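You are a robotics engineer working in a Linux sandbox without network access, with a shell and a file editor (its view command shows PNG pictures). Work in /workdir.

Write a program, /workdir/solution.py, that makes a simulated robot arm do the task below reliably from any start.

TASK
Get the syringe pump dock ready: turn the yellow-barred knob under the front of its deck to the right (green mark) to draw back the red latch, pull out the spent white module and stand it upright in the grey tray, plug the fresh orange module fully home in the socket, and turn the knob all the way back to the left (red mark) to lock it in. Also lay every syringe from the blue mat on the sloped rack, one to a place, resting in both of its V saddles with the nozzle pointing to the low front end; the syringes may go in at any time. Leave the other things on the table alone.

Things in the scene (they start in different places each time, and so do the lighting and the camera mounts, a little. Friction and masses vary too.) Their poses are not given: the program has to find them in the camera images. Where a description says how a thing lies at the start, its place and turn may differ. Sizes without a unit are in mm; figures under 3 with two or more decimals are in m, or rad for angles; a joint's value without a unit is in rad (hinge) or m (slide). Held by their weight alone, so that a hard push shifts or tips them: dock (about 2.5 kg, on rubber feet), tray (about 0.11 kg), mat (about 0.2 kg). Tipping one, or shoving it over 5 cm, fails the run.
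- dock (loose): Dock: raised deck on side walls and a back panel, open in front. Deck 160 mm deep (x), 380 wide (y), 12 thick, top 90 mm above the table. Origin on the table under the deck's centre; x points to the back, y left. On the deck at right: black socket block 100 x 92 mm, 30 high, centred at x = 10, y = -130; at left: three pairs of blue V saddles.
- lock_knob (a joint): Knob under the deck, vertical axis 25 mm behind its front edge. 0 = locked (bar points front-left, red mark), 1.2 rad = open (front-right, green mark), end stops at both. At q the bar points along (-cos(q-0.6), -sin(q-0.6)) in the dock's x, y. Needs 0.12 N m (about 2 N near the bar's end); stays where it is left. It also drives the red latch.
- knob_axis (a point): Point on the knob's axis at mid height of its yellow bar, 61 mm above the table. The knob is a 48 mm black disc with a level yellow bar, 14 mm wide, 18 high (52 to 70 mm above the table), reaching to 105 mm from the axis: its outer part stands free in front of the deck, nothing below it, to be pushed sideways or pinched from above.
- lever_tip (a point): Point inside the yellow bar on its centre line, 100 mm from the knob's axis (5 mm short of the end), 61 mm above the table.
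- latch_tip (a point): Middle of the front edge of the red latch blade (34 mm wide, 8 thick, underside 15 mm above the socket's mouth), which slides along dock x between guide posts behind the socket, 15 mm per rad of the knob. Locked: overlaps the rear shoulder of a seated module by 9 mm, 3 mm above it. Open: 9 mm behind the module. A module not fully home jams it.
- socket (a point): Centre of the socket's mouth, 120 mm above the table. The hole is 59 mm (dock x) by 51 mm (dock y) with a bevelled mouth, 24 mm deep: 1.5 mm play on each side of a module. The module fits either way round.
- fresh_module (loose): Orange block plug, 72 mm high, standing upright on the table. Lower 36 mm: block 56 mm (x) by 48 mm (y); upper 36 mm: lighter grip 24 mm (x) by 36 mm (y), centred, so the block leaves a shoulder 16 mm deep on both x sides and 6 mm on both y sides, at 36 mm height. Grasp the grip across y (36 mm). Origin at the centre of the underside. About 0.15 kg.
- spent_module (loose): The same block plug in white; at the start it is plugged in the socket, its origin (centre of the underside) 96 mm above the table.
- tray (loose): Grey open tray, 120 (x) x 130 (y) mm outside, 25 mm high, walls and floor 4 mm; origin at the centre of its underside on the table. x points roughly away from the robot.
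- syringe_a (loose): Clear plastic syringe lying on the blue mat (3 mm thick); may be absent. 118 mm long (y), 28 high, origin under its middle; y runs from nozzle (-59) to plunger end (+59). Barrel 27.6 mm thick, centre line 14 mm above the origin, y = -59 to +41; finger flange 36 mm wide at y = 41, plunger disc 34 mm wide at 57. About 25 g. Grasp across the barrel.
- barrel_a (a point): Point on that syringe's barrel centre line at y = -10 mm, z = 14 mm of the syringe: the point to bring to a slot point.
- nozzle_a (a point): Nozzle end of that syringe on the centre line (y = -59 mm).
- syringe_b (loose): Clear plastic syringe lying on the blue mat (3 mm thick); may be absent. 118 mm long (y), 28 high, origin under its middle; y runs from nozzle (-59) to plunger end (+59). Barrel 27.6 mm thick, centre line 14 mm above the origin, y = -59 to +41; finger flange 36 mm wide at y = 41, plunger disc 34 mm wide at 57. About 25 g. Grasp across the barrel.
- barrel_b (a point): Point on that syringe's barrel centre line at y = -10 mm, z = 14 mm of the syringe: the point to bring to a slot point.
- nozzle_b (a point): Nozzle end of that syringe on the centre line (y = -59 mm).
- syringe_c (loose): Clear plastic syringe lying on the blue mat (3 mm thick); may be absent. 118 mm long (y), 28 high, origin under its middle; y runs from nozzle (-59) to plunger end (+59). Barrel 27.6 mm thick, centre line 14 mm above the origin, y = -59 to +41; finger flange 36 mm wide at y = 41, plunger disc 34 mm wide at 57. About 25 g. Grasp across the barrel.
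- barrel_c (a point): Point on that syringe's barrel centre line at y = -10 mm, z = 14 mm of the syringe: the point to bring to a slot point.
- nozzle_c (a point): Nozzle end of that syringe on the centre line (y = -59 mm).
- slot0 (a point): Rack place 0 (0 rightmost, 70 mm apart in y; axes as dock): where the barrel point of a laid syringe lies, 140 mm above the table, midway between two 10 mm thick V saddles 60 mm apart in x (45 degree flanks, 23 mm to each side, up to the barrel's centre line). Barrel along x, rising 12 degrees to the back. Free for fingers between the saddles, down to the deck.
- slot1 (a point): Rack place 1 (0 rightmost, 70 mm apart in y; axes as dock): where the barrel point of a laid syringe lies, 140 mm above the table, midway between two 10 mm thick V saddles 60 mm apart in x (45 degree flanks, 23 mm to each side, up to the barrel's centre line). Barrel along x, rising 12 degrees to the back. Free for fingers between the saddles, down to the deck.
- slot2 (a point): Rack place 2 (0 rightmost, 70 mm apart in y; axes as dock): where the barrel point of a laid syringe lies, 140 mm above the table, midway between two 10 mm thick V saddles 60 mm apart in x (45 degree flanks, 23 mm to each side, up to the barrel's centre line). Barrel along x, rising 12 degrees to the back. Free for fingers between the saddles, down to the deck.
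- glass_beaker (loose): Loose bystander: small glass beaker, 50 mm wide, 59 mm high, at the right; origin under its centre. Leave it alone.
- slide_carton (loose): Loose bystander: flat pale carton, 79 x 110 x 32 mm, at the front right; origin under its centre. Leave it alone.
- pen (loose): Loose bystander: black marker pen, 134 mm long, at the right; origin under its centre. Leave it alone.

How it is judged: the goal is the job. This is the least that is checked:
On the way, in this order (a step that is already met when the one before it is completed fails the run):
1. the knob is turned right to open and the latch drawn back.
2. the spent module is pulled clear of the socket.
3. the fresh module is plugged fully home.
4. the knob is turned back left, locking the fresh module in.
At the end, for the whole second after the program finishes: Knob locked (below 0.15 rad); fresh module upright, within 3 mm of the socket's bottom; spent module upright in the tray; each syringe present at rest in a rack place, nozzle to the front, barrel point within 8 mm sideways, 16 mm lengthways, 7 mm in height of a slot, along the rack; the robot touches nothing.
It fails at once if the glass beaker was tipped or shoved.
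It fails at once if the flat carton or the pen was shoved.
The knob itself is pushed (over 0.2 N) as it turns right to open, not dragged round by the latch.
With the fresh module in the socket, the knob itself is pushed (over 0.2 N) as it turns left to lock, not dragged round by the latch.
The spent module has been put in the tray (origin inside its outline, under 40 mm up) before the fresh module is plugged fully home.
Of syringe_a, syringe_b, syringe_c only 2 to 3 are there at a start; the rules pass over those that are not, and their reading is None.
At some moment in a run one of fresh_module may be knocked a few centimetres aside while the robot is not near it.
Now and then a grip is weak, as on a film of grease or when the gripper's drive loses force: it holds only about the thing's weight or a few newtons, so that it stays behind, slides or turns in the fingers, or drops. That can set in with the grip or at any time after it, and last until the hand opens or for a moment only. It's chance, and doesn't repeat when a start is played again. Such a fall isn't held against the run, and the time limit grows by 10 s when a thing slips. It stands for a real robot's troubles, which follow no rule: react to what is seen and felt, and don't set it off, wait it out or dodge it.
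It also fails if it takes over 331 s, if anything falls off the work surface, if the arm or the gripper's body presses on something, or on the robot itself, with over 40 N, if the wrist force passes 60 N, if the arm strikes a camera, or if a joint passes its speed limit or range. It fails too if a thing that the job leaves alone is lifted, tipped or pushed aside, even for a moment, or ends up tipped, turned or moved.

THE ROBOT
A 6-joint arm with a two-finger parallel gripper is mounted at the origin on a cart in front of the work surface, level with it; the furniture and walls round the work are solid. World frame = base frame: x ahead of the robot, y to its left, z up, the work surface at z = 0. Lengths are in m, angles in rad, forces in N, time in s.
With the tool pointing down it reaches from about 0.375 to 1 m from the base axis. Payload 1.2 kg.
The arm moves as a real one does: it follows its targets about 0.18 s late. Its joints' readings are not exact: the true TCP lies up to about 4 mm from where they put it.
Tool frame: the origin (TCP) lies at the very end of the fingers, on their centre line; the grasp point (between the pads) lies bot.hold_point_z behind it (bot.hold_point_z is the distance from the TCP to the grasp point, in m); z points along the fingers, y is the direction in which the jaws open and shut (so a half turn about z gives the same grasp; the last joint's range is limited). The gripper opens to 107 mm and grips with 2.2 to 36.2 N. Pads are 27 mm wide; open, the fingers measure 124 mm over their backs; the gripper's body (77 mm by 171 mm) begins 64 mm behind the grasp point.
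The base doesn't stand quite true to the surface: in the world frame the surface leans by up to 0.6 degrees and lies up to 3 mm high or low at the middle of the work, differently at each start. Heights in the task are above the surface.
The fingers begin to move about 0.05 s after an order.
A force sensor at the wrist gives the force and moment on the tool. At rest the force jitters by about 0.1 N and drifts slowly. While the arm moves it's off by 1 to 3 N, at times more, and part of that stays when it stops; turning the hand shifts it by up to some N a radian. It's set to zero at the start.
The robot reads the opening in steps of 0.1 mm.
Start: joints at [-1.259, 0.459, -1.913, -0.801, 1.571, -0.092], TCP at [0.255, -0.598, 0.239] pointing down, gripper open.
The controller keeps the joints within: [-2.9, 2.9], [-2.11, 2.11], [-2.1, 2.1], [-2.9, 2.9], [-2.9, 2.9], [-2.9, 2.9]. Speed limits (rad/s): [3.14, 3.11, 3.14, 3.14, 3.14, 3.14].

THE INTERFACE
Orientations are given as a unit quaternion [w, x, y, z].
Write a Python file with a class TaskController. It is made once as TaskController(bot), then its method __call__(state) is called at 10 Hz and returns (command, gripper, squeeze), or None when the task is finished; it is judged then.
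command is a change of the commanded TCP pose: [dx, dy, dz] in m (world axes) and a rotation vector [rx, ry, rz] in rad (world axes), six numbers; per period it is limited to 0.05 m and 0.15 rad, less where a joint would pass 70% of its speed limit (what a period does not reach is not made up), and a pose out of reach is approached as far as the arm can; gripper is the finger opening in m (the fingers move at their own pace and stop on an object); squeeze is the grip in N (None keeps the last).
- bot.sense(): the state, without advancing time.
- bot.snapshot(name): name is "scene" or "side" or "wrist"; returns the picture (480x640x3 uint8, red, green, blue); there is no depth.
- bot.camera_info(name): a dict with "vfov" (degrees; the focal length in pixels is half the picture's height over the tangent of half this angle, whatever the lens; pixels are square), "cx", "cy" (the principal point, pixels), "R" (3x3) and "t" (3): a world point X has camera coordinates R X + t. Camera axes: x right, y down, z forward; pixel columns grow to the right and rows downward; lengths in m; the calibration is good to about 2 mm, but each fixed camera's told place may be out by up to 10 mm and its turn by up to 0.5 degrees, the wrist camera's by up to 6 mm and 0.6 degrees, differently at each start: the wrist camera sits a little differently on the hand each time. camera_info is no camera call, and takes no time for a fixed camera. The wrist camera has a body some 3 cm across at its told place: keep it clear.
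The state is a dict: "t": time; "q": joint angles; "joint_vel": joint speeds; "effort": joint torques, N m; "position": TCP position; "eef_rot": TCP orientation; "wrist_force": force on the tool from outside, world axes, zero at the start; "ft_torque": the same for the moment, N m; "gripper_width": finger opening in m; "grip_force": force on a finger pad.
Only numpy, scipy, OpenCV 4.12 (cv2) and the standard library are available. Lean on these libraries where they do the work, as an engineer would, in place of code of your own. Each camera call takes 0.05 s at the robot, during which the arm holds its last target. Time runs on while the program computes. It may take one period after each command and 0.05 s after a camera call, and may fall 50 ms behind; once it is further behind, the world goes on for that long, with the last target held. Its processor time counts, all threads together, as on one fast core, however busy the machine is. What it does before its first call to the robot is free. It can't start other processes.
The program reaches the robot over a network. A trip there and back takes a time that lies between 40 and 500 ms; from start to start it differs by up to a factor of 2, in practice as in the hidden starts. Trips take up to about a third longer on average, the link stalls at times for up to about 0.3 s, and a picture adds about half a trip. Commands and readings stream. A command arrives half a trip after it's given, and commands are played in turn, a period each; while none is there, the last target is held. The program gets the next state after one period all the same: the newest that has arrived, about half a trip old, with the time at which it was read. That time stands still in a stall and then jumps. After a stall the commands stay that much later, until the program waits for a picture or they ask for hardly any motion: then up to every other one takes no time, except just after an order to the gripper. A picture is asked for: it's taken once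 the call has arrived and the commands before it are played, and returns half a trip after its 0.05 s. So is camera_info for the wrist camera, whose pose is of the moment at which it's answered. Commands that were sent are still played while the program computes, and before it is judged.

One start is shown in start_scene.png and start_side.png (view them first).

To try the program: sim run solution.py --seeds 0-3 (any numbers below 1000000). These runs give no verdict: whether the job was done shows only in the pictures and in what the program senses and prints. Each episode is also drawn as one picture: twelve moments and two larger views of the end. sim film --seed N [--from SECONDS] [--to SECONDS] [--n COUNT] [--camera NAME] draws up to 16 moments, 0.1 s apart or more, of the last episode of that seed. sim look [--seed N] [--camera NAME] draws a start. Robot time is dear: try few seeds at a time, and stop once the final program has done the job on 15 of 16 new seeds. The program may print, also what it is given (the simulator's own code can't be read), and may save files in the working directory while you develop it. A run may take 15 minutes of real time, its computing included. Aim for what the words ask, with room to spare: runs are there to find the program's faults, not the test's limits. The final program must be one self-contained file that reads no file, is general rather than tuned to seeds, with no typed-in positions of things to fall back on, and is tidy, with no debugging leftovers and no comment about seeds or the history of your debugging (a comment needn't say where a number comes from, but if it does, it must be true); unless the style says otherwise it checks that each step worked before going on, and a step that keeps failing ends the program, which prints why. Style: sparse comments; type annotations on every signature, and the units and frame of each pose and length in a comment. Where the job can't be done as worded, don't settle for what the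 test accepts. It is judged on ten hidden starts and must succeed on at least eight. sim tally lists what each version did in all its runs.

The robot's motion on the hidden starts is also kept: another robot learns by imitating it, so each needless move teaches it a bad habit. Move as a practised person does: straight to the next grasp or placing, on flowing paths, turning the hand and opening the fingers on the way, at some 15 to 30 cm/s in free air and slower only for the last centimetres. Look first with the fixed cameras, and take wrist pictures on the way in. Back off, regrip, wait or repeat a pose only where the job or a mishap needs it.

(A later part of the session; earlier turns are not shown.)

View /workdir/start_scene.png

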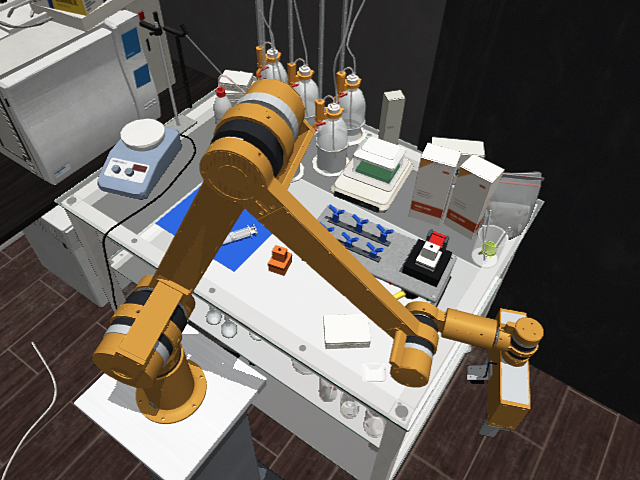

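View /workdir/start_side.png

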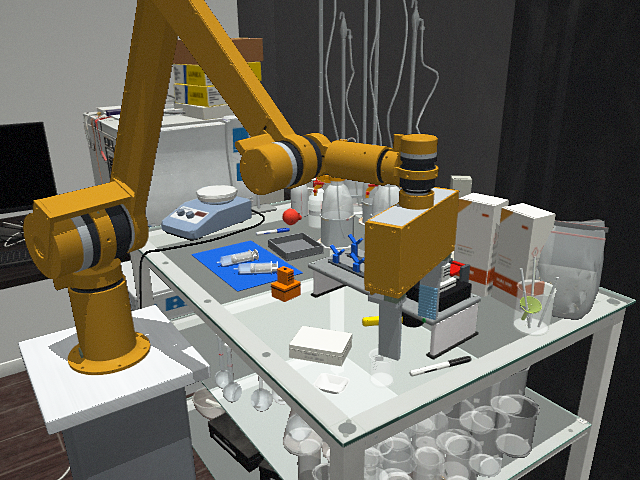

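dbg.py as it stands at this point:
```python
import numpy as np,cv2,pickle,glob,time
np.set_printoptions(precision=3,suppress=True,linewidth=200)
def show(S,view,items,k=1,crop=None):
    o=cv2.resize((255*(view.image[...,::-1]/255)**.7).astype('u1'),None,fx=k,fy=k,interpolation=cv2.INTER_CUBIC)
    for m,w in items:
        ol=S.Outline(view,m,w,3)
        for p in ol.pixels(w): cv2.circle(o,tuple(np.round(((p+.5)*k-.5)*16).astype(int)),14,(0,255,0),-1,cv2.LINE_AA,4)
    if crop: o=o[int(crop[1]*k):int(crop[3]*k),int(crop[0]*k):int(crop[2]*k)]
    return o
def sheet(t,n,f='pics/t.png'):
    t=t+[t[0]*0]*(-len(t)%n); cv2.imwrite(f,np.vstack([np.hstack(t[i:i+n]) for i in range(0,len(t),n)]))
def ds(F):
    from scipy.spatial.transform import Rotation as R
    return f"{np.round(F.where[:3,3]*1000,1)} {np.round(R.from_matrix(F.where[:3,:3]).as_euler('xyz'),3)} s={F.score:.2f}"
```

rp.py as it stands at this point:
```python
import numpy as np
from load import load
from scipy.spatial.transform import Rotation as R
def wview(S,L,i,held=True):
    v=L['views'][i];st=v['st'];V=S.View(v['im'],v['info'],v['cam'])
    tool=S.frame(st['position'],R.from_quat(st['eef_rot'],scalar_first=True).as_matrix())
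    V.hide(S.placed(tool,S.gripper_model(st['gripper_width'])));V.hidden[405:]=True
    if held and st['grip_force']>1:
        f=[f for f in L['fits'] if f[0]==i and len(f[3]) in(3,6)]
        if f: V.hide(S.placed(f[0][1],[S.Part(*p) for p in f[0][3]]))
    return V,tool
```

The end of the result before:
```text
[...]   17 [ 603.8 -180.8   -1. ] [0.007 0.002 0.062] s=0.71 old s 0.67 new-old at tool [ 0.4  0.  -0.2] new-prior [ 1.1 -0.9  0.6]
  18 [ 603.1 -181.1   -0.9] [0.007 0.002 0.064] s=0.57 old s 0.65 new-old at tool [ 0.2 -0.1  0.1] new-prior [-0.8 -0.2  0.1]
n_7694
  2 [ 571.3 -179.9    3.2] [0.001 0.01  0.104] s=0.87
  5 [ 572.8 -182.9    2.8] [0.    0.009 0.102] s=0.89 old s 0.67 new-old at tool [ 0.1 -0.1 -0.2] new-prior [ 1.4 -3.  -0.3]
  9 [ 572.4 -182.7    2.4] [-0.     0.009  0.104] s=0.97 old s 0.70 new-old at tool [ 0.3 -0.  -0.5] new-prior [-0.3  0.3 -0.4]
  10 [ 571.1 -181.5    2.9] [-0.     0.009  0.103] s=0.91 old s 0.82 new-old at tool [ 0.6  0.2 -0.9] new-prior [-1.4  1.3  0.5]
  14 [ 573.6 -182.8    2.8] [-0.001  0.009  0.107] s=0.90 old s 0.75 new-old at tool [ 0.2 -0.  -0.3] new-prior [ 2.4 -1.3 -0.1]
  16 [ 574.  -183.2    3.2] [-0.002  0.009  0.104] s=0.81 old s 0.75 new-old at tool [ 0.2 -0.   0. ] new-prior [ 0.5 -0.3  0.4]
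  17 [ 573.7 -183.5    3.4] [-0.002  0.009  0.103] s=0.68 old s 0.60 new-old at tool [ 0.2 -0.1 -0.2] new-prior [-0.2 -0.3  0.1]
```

```bash
cd /workdir && cat p1.py p2.py > sol.py && cat > u3.py <<'E'
import sol as S,sys
from dbg import *
from rp import *
def table(L):
    t=S.Table();docks=[f for f in L['fits'] if len(f[3])==len(S.DOCK) and f[2]>.6 and not np.allclose(f[4],np.eye(4))]
    t.bases['dock']=docks[1][1];t.heights=[t.dock[:3,3]]
    t.bases['tray']=max([f for f in L['fits'] if len(f[3])==1 and f[3][0][2]=='grey'],key=lambda f:f[2])[1]
    v=L['views'][3];t.mat=S.find_mat(S.View(v['im'],v['info'],v['cam']));return t
if __name__=='__main__':
  T=[]
  for k,ids,th in(('f_4724',(21,23,27,28,30,22),S.syringe(np.eye(4))),('f_8045',(7,10,11,15,17,6),S.module('s','any',.45,np.eye(4)))):
    L=load(k);t=table(L)
    for i in ids:
        V,tool=wview(S,L,i);t0=time.process_time()
        pl=S.grid((0,0,0),.8,.005);pl=t.floor(pl[S.in_work_area(pl)])
        F=S.find_fallen(V,th,pl);print(k,i,ds(F),round(time.process_time()-t0,1))
        T.append(show(S,V,[(th.model,F.where)],.75))
  sheet(T,4)
E
python3 u3.py
```

View /workdir/pics/t.png

```text
f_4724 21 [ 647.2 -122.    37.6] [-0.701  0.151 -2.559] s=0.84 4.3
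f_4724 23 [749.8 -49.2   0.5] [0.01  0.019 0.153] s=0.62 4.3
f_4724 27 [573.8 -97.7 125. ] [-0.72  -0.123 -2.359] s=0.70 4.2
f_4724 28 [ 485.7 -451.5    1.2] [-0.037  0.007  1.632] s=0.63 5.0
f_4724 30 [552.2  -3.7  87.6] [ 0.753 -0.223  1.941] s=0.71 4.0
f_4724 22 [737.3 -99.   21.2] [0.694 0.293 1.106] s=0.68 4.4
f_8045 7 [568.6  42.9 113.3] [0.31  1.498 0.142] s=0.57 7.2
f_8045 10 [631.2 224.   24.4] [0.044 0.927 1.53 ] s=0.50 7.0
f_8045 11 [634.9  36.1  42.6] [-3.06   1.313  2.852] s=0.52 8.2
f_8045 15 [596.2 -12.6 116.5] [-2.025  1.506  2.158] s=0.44 7.0
f_8045 17 [ 552.2 -128.5  112.7] [1.582 0.003 3.036] s=0.50 7.5
f_8045 6 [704.5 288.5  27.8] [-0.821  1.545  0.731] s=0.51 6.7
```

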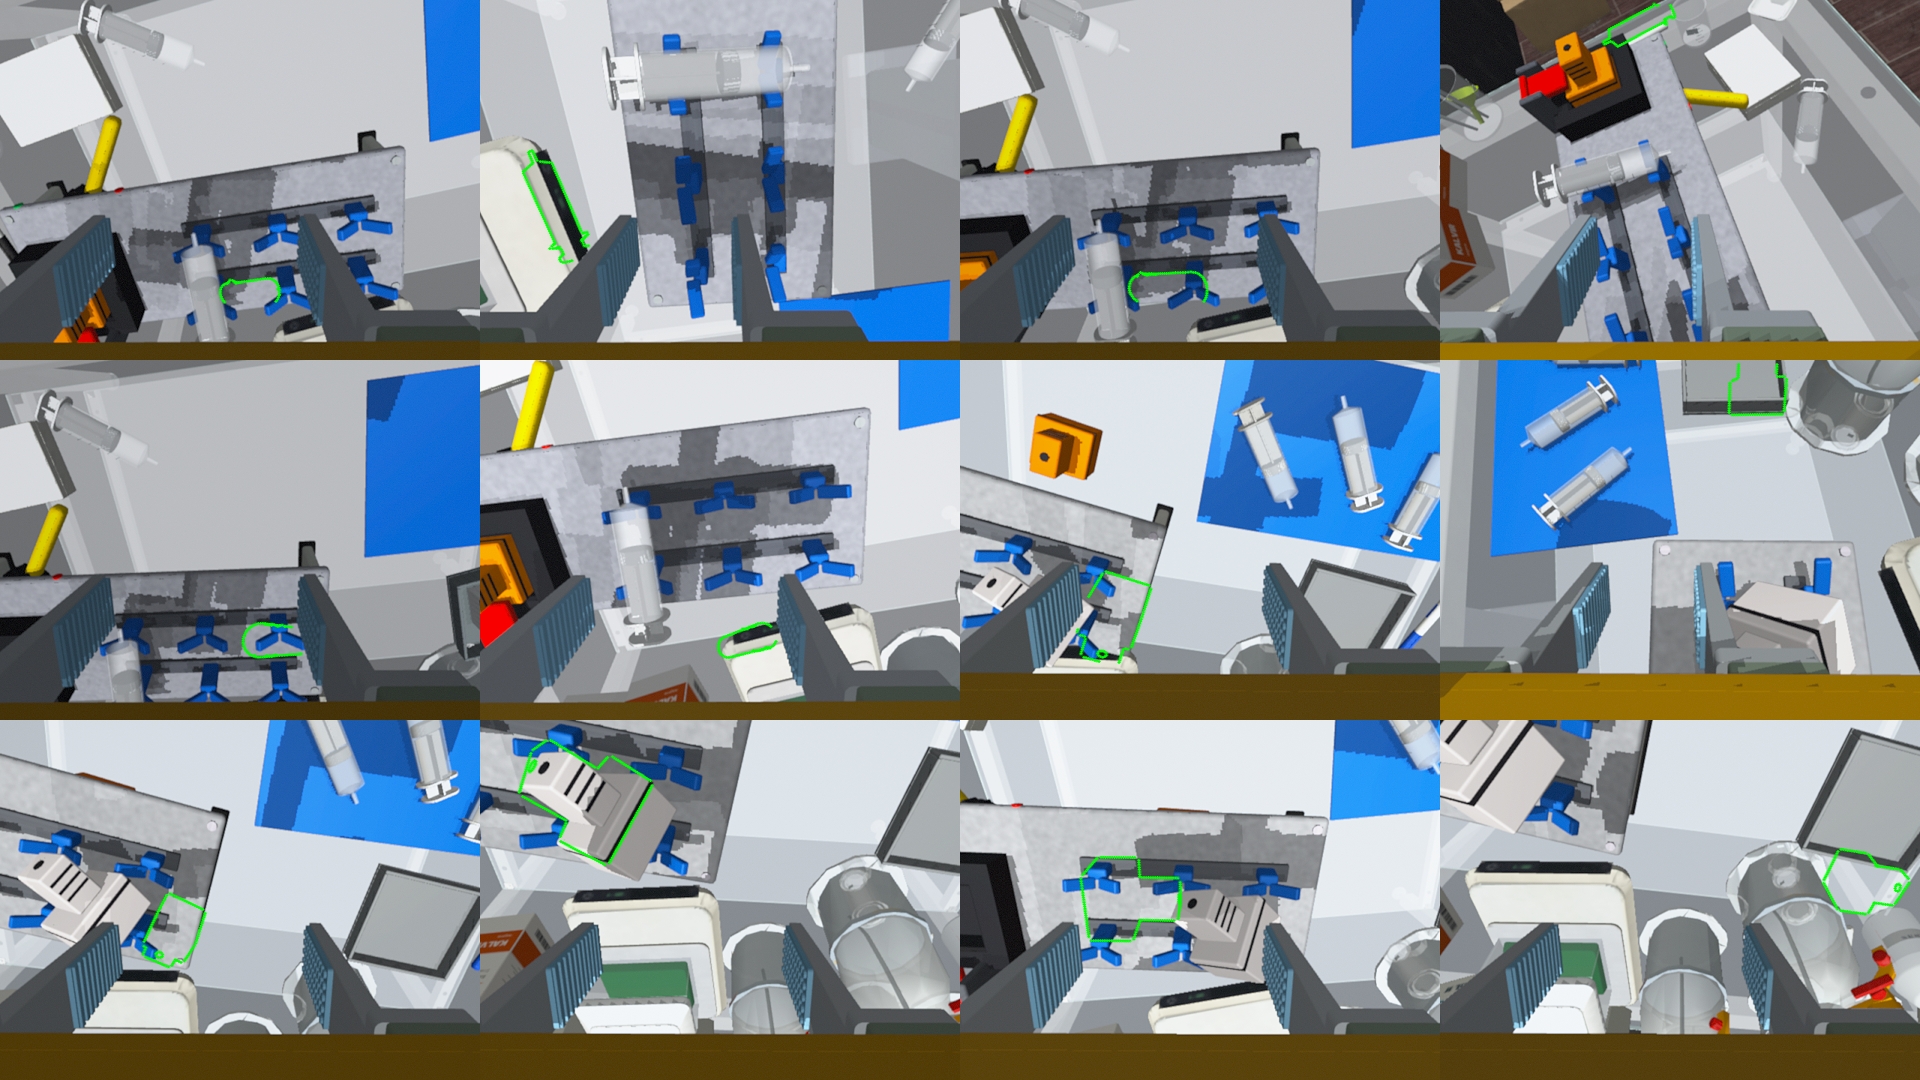

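```bash
cd /workdir && cat > u4.py <<'E'
import sol as S,sys
from dbg import *
from rp import *
from u3 import table
def chamfer(V,slack):
    im=cv2.GaussianBlur(np.log(V.image+15)*1000,(0,0),0.9)
    dx,dy=(cv2.Sobel(im,cv2.CV_32F,*o) for o in((1,0),(0,1)))
    ch=np.argmax(dx*dx+dy*dy,2)[...,None];dx,dy=(np.take_along_axis(d,ch,2)[...,0] for d in(dx,dy))
    e=cv2.Canny(dx.astype(np.int16),dy.astype(np.int16),45,90,L2gradient=True)>0
    e&=~V.hidden
    a=np.arctan2(dy,dx)
    m=np.array([np.exp(-.5*(cv2.distanceTransform((~(e&(np.abs(S.wrap(a-b*np.pi/12,np.pi))<.22))).astype('u1'),cv2.DIST_L2,3)/slack)**2) for b in range(12)])
    return m-m.mean(0),e
def look(M,V,px,n):
    b=np.rint(np.arctan2(n[:,1],n[:,0])*12/np.pi).astype(int)%12
    i=np.rint(px).astype(int);return M[b,np.clip(i[...,1],0,479),np.clip(i[...,0],0,639)]
def scan(V,M,model,places,turns):
    sc=np.zeros((len(turns),len(places)));cells=np.floor(places[:,:2]/.15)
    for c in np.unique(cells,axis=0):
      s=(cells==c).all(1);pl=places[s];mid=pl.mean(0);k=V.project(mid)[1][0]
      for row,turn in zip(sc,turns):
        o=S.Outline(V,model,S.frame(mid,turn),max(4,.007*k),clip=False)
        row[s]=look(M,V,V.project(pl[:,None]+o.points@turn.T)[0]+o.pads,o.normals).mean(1)
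    return sc.max(0),np.array([S.frame(p,turns[i]) for p,i in zip(places,sc.argmax(0))])
def agree(V,M,model,w):
    o=S.Outline(V,model,w,3,clip=False);return look(M,V,o.pixels(w),o.normals).mean()
T=[]
for k,ids,th in(('f_4724',(21,23,27,28,30,22),S.syringe(np.eye(4))),('f_8045',(7,10,11,15,17,6),S.module('s','any',.45,np.eye(4)))):
    L=load(k);t=table(L)
    for i in ids:
        V,tool=wview(S,L,i);t0=time.process_time()
        V.maps['any']=6*V.map('light')
        pl=S.grid((0,0,0),.8,.005);pl=t.floor(pl[S.in_work_area(pl)])
        model=S.placed(np.linalg.inv(th.bulk.where),th.model)
        M,e=chamfer(V,4);M2,_=chamfer(V,1.5)
        def att(pl,turns,cnt,doubt):
            px=V.project(pl)[0];col=S.pick(V.image,px)
            pl=pl[(px>10).all(1)&(px<(630,400)).all(1)&~S.pick(V.hidden,px)&(col.min(1)>40)&(np.ptp(col,axis=1)<.4*col.max(1))]
            sc,fr=scan(V,M,model,pl,turns)
            fs=[S.fit([V],model,g@S.frame(turn=f),doubt,(8,5,3,3),4) for g in S.peaks(sc,fr,cnt,.012) for f in S.yaws(2 if th.is_syringe else 1)]
            return [S.Fit(f.where,agree(V,M2,model,f.where)) for f in fs]
        c=[]
        if th.is_syringe: c+=att(pl+(0,0,.014),S.yaws(36),4,(.01,.01,.002,.05,.05,.05))
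        else:
            p=pl[(S.DECK.moved(t.dock).offsets(pl)[:,:2]<0).all(1)]
            c+=att(p+(0,0,.06),[yaw@S.rot(1,lean)@spin for yaw in S.yaws(18) for lean in (.4,.8,1.2,1.6,2.) for spin in S.yaws(4,0,np.pi)],10,(.01,.01,.015,.2,.2,.2))
        c.sort(key=lambda f:-f.score);F=c[0]
        print(k,i,ds(F),np.round([f.score for f in c[1:6]],2),round(time.process_time()-t0,1))
        V.image=V.image.copy();V.image[e]=(255,0,0)
        T.append(show(S,V,[(model,F.where)],.75))
sheet(T,4)
E
python3 u4.py
```

View /workdir/pics/t.png

```text
f_4724 21 [ 352.3 -162.7   13.2] [-0.009 -0.08   2.504] s=0.25 [0.24 0.24 0.23 0.21 0.2 ] 2.2
f_4724 23 [752.1 -63.6  14.5] [ 0.019 -0.001 -3.009] s=0.37 [0.35 0.35 0.32 0.31 0.3 ] 2.0
f_4724 27 [ 438.6 -182.6   14.6] [ 0.007 -0.001 -1.562] s=0.29 [0.29 0.27 0.24 0.24 0.23] 2.2
f_4724 28 [ 353.1 -165.2   13.1] [-0.021 -0.012  2.521] s=0.52 [0.38 0.37 0.33 0.33 0.32] 2.6
f_4724 30 [ 292.2 -182.4   14.9] [ 0.017 -0.014 -3.133] s=0.31 [0.29 0.29 0.26 0.23 0.23] 2.1
f_4724 22 [762.1 130.7  15.6] [ 0.004 -0.011 -3.137] s=0.34 [0.33 0.33 0.3  0.28 0.27] 2.2
f_8045 7 [509.5 -65.9 134.1] [ 2.008  0.055 -1.667] s=0.39 [0.31 0.29 0.26 0.24 0.22] 2.5
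f_8045 10 [529.   12.7 138.2] [ 0.049  0.773 -1.769] s=0.32 [0.29 0.29 0.24 0.22 0.22] 2.8
f_8045 11 [524.5  47.5 152.8] [-0.031  0.412  1.428] s=0.36 [0.33 0.33 0.26 0.25 0.25] 3.2
f_8045 15 [571.2 -24.6 149. ] [ 1.053 -0.782 -0.571] s=0.64 [0.33 0.31 0.25 0.24 0.24] 3.2
f_8045 17 [511.4 -14.5 137. ] [ 0.361  0.172 -1.646] s=0.36 [0.33 0.33 0.29 0.28 0.25] 4.6
f_8045 6 [588.7 -18.2 141.5] [2.125 0.609 0.502] s=0.32 [0.3  0.29 0.29 0.27 0.27] 2.7
```

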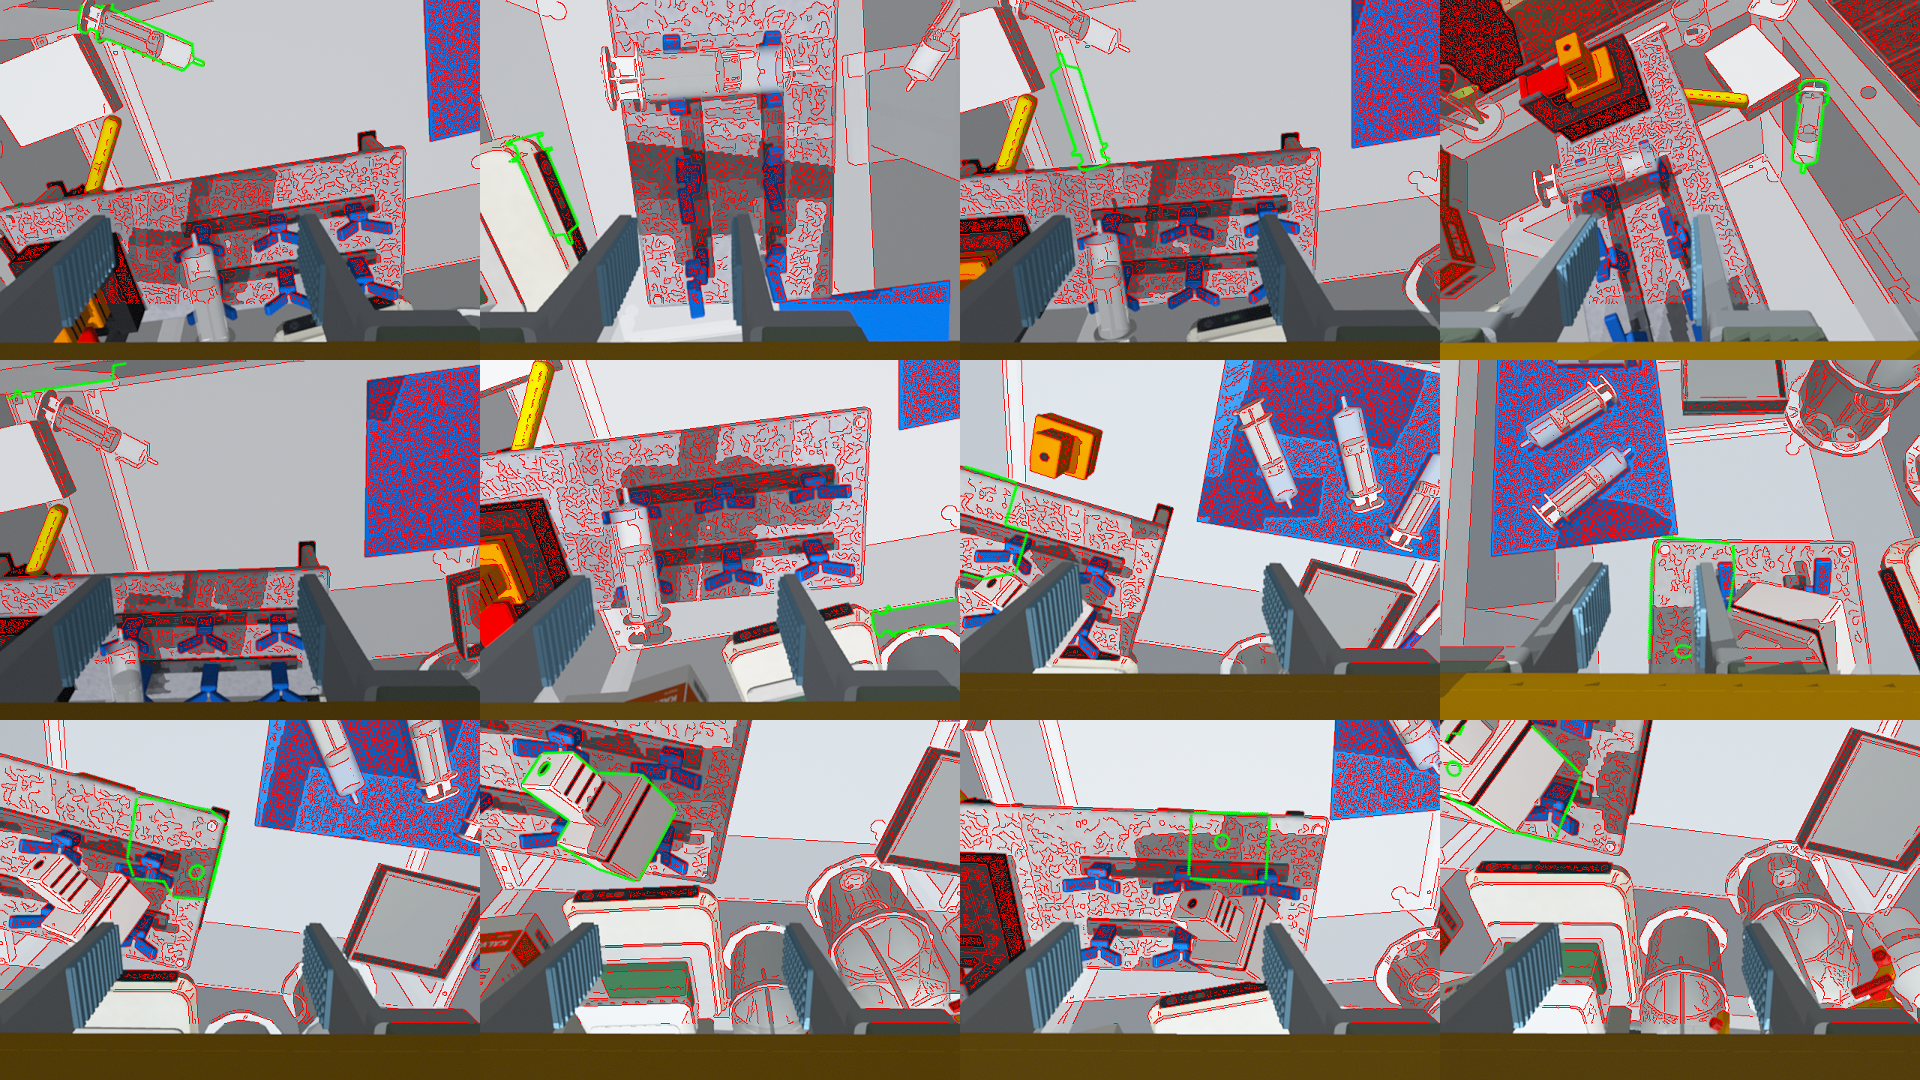

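```bash
cd /workdir && python3 - <<'E'
s=open('u4.py').read()
s=s.replace("""    im=cv2.GaussianBlur(np.log(V.image+15)*1000,(0,0),0.9)
    dx,dy=(cv2.Sobel(im,cv2.CV_32F,*o) for o in((1,0),(0,1)))
    ch=np.argmax(dx*dx+dy*dy,2)[...,None];dx,dy=(np.take_along_axis(d,ch,2)[...,0] for d in(dx,dy))
    e=cv2.Canny(dx.astype(np.int16),dy.astype(np.int16),45,90,L2gradient=True)>0
""","""    im=cv2.GaussianBlur(np.log(V.image[...,0]+V.image[...,1]+120)*1000,(0,0),0.9)
    dx,dy=(cv2.Sobel(im,cv2.CV_32F,*o) for o in((1,0),(0,1)))
    e=cv2.Canny(dx.astype(np.int16),dy.astype(np.int16),50,130,L2gradient=True)>0
""").replace("4,(.01,.01,.002,.05,.05,.05)","8,(.01,.01,.003,.03,.03,.05)").replace("(0,0,.06)","(0,0,.05)")
s=s.replace("p=pl[(S.DECK","p=pl[(S.DECK").replace("T.append(show(S,V,[(model,F.where)],.75))","T.append(show(S,V,[(model,F.where)],1))").replace("sheet(T,4)","sheet(T,3)")
open('u4.py','w').write(s)
E
python3 u4.py
```

View /workdir/pics/t.png

```text
f_4724 21 [ 403.6 -201.5   14.7] [-0.01   0.001  1.582] s=0.31 [0.3  0.29 0.29 0.27 0.24] 1.5
f_4724 23 [752.3 -63.4  14.2] [ 0.01   0.    -3.002] s=0.39 [0.36 0.36 0.35 0.35 0.35] 1.3
f_4724 27 [ 582.4 -166.8  106.6] [-0.005 -0.    -1.708] s=0.29 [0.29 0.28 0.28 0.27 0.25] 1.4
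f_4724 28 [ 352.4 -166.1   11.1] [-0.005 -0.002  2.521] s=0.50 [0.4  0.38 0.37 0.36 0.35] 2.1
f_4724 30 [ 292.3 -182.6   15. ] [ 0.007 -0.004 -3.133] s=0.30 [0.3  0.28 0.28 0.28 0.24] 1.5
f_4724 22 [ 574.6 -166.2  108.9] [-0.025 -0.008 -1.741] s=0.34 [0.34 0.3  0.29 0.27 0.27] 2.0
f_8045 7 [496.  -71.5 130.8] [ 0.61  -0.386 -1.884] s=0.42 [0.38 0.37 0.31 0.31 0.31] 1.9
f_8045 10 [590.8   6.1 147.7] [1.989 0.704 0.187] s=0.38 [0.33 0.32 0.29 0.25 0.23] 1.7
f_8045 11 [572.9 -24.4 148.1] [ 1.063 -0.783 -0.573] s=0.48 [0.34 0.33 0.33 0.28 0.27] 2.0
f_8045 15 [571.2 -24.6 149. ] [ 1.054 -0.782 -0.572] s=0.66 [0.39 0.36 0.33 0.29 0.26] 2.6
f_8045 17 [537.8 -83.  138.9] [ 0.539 -0.525 -1.899] s=0.40 [0.36 0.32 0.31 0.3  0.3 ] 4.0
f_8045 6 [579.  -44.1 130.4] [-3.042  1.133  2.519] s=0.36 [0.31 0.3  0.3  0.3  0.29] 1.9
```

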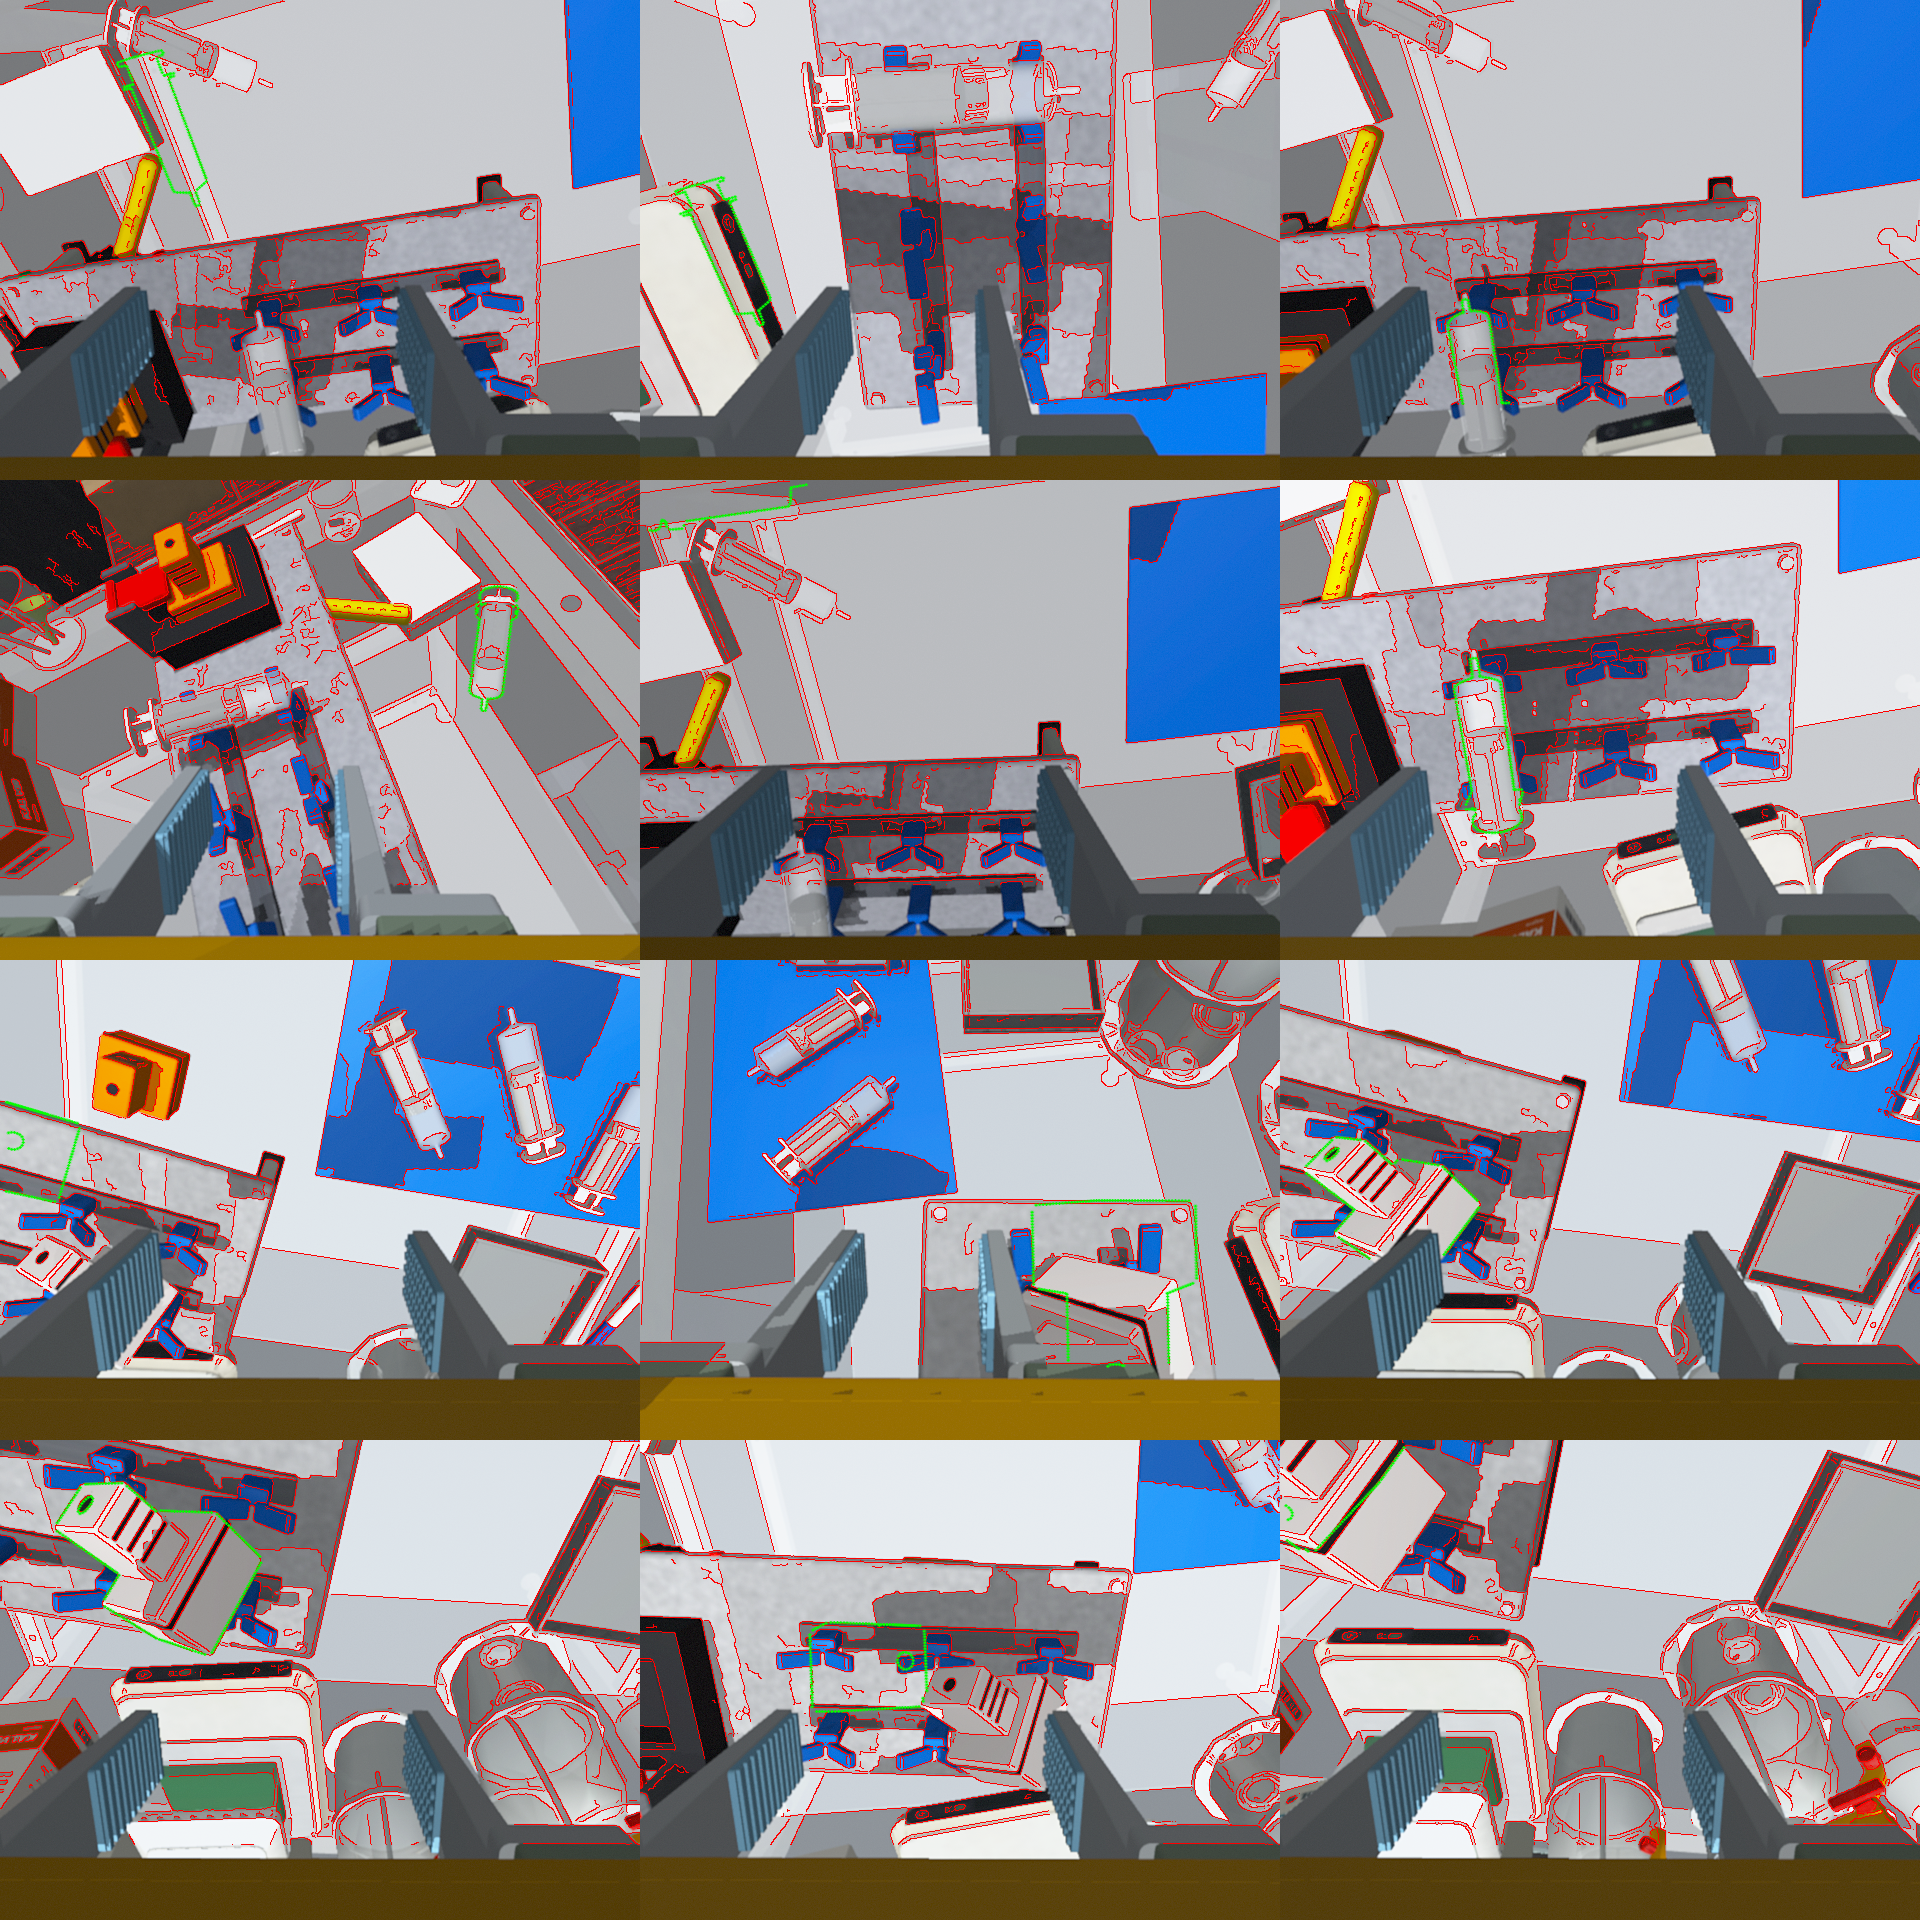

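```bash
cd /workdir && python3 - <<'E'
s=open('u4.py').read().split("T=[]\n")[0]
s+='''
T=[]
L=load('f_4724');th=S.syringe(np.eye(4));model=S.placed(np.linalg.inv(th.bulk.where),th.model)
w=S.frame((.3524,-.1661,.012),S.rot(2,2.521))
for i in (21,30,28):
    V,_=wview(S,L,i);V.maps['any']=6*V.map('light');M,e=chamfer(V,4);M2,_=chamfer(V,1.5)
    F=S.fit([V],model,w,(.01,.01,.003,.03,.03,.05),(8,5,3,3),4)
    print(ds(F),agree(V,M,model,w),agree(V,M,model,F.where),agree(V,M2,model,F.where))
    V.image=V.image.copy();V.image[e]=(255,0,0);c=V.project(w[:3,3])[0];x,y=max(c[0]-100,0),max(c[1]-80,0)
    T.append(show(S,V,[(model,F.where)],3,(int(x),int(y),int(x)+200,int(y)+160)))
sheet(T,3)
'''
open('u5.py','w').write(s)
E
python3 u5.py
```

View /workdir/pics/t.png

```text
[ 354.  -165.1   10.3] [ 0.008 -0.01   2.511] s=0.40 0.26997352 0.3153827 0.25872278
[ 355.3 -165.3    8.1] [0.005 0.01  2.506] s=0.53 0.2923643 0.36723801 0.38590536
[ 351.7 -167.     8.9] [ 0.004 -0.007  2.524] s=0.87 0.43719995 0.44110397 0.5036384
```

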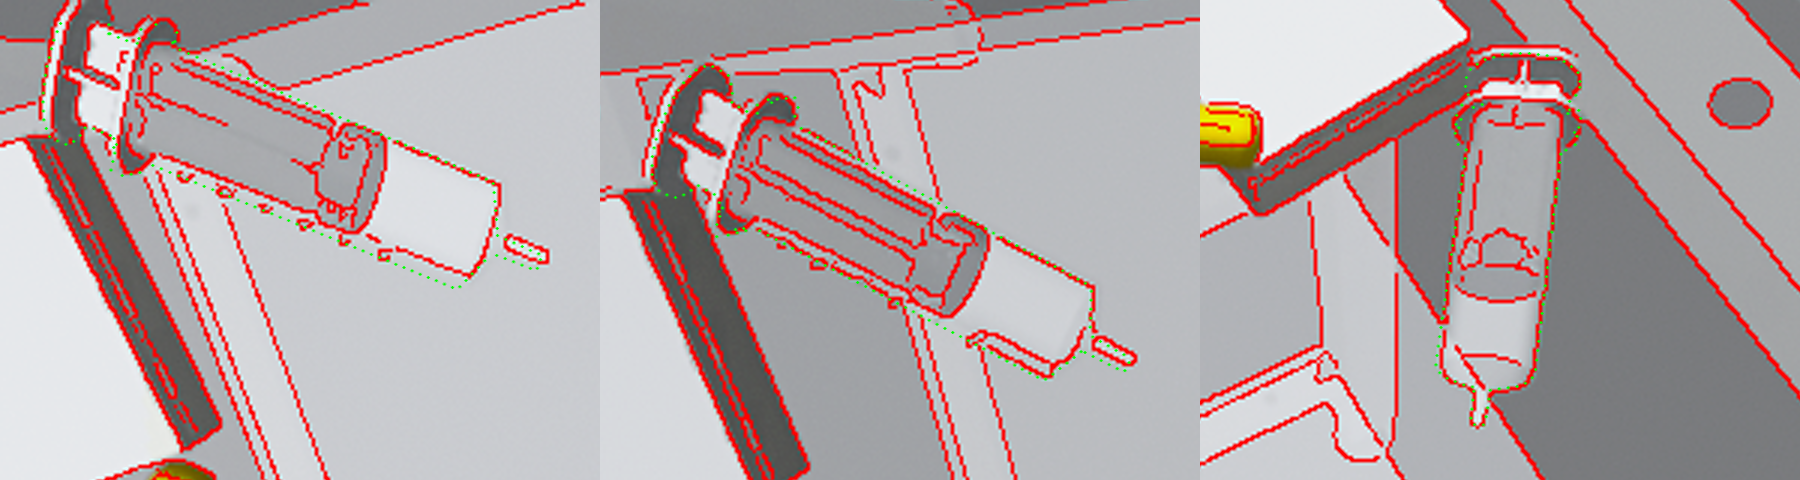

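```bash
cd /workdir && python3 - <<'E'
s=open('u4.py').read()
s=s.replace("def scan(","""def wts(n):
    w=1/((n@n.T)**8).sum(1)**.5;return w/w.sum()
def lathe(*rings): return S.Part(np.vstack([np.c_[w*S.CIRCLE[:,0],np.full(16,y),14+w*S.CIRCLE[:,1]] for y,w in rings])/1000,0,'inner')
S.contrast=lambda step,paint:np.tanh(np.abs(step) if paint in('any','inner') else step)
def scan(""").replace("o.normals).mean(1)","o.normals)@wts(o.normals)").replace("o.normals).mean()","o.normals)@wts(o.normals)")
s=s.replace("V.maps['any']=6*","V.maps['inner']=V.maps['any']=6*").replace("th.model)\n        M","th.model+([lathe((-18,11.5),(-9,11.5))] if th.is_syringe else []))\n        M").replace("S.yaws(36)","S.yaws(48)").replace("pl+(0,0,.014)","pl+(0,0,.012)")
s=s.replace("(21,23,27,28,30,22)","(21,27,28,30,32,25)").replace("V.image=V.image.copy();V.image[e]=(255,0,0)","").replace(",1))\nsheet(T,3)",",.75))\nsheet(T,4)")
open('u4.py','w').write(s)
E
python3 u4.py
```

```text
f_4724 21 [ 583.4 -161.8  107.4] [-0.002  0.009 -1.685] s=0.24 [0.24 0.21 0.21 0.18 0.18] 3.3
f_4724 27 [ 352.  -163.7   11.3] [ 0.014 -0.014  2.483] s=0.24 [0.22 0.21 0.2  0.19 0.17] 2.5
f_4724 28 [ 350.6 -168.4    9.5] [-0.015  0.009  2.522] s=0.34 [0.27 0.26 0.26 0.23 0.22] 4.3
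f_4724 30 [ 354.9 -165.4    7.6] [0.001 0.013 2.516] s=0.31 [0.2  0.19 0.19 0.18 0.18] 3.7
f_4724 32 [326.1 125.4  13.4] [-0.007  0.001 -3.134] s=0.29 [0.28 0.26 0.25 0.25 0.24] 3.9
f_4724 25 [748.7 -29.4  15.4] [0.014 0.017 0.134] s=0.33 [0.3  0.3  0.3  0.29 0.27] 3.3
f_8045 7 [509.5  29.6 129.4] [ 0.671  0.584 -1.383] s=0.35 [0.33 0.3  0.28 0.27 0.26] 2.9
f_8045 10 [590.8   6.1 147.7] [1.989 0.704 0.187] s=0.36 [0.29 0.28 0.26 0.25 0.23] 2.0
f_8045 11 [572.9 -24.4 148.1] [ 1.063 -0.783 -0.573] s=0.48 [0.31 0.28 0.25 0.23 0.22] 2.7
f_8045 15 [571.2 -24.6 149. ] [ 1.054 -0.782 -0.572] s=0.66 [0.3  0.3  0.28 0.24 0.22] 2.5
f_8045 17 [519.8  29.7 129.1] [ 0.428 -0.035 -1.871] s=0.35 [0.35 0.3  0.3  0.29 0.28] 4.7
f_8045 6 [587.6 -28.6 148. ] [1.92  1.437 2.87 ] s=0.30 [0.29 0.28 0.27 0.25 0.24] 1.9
```

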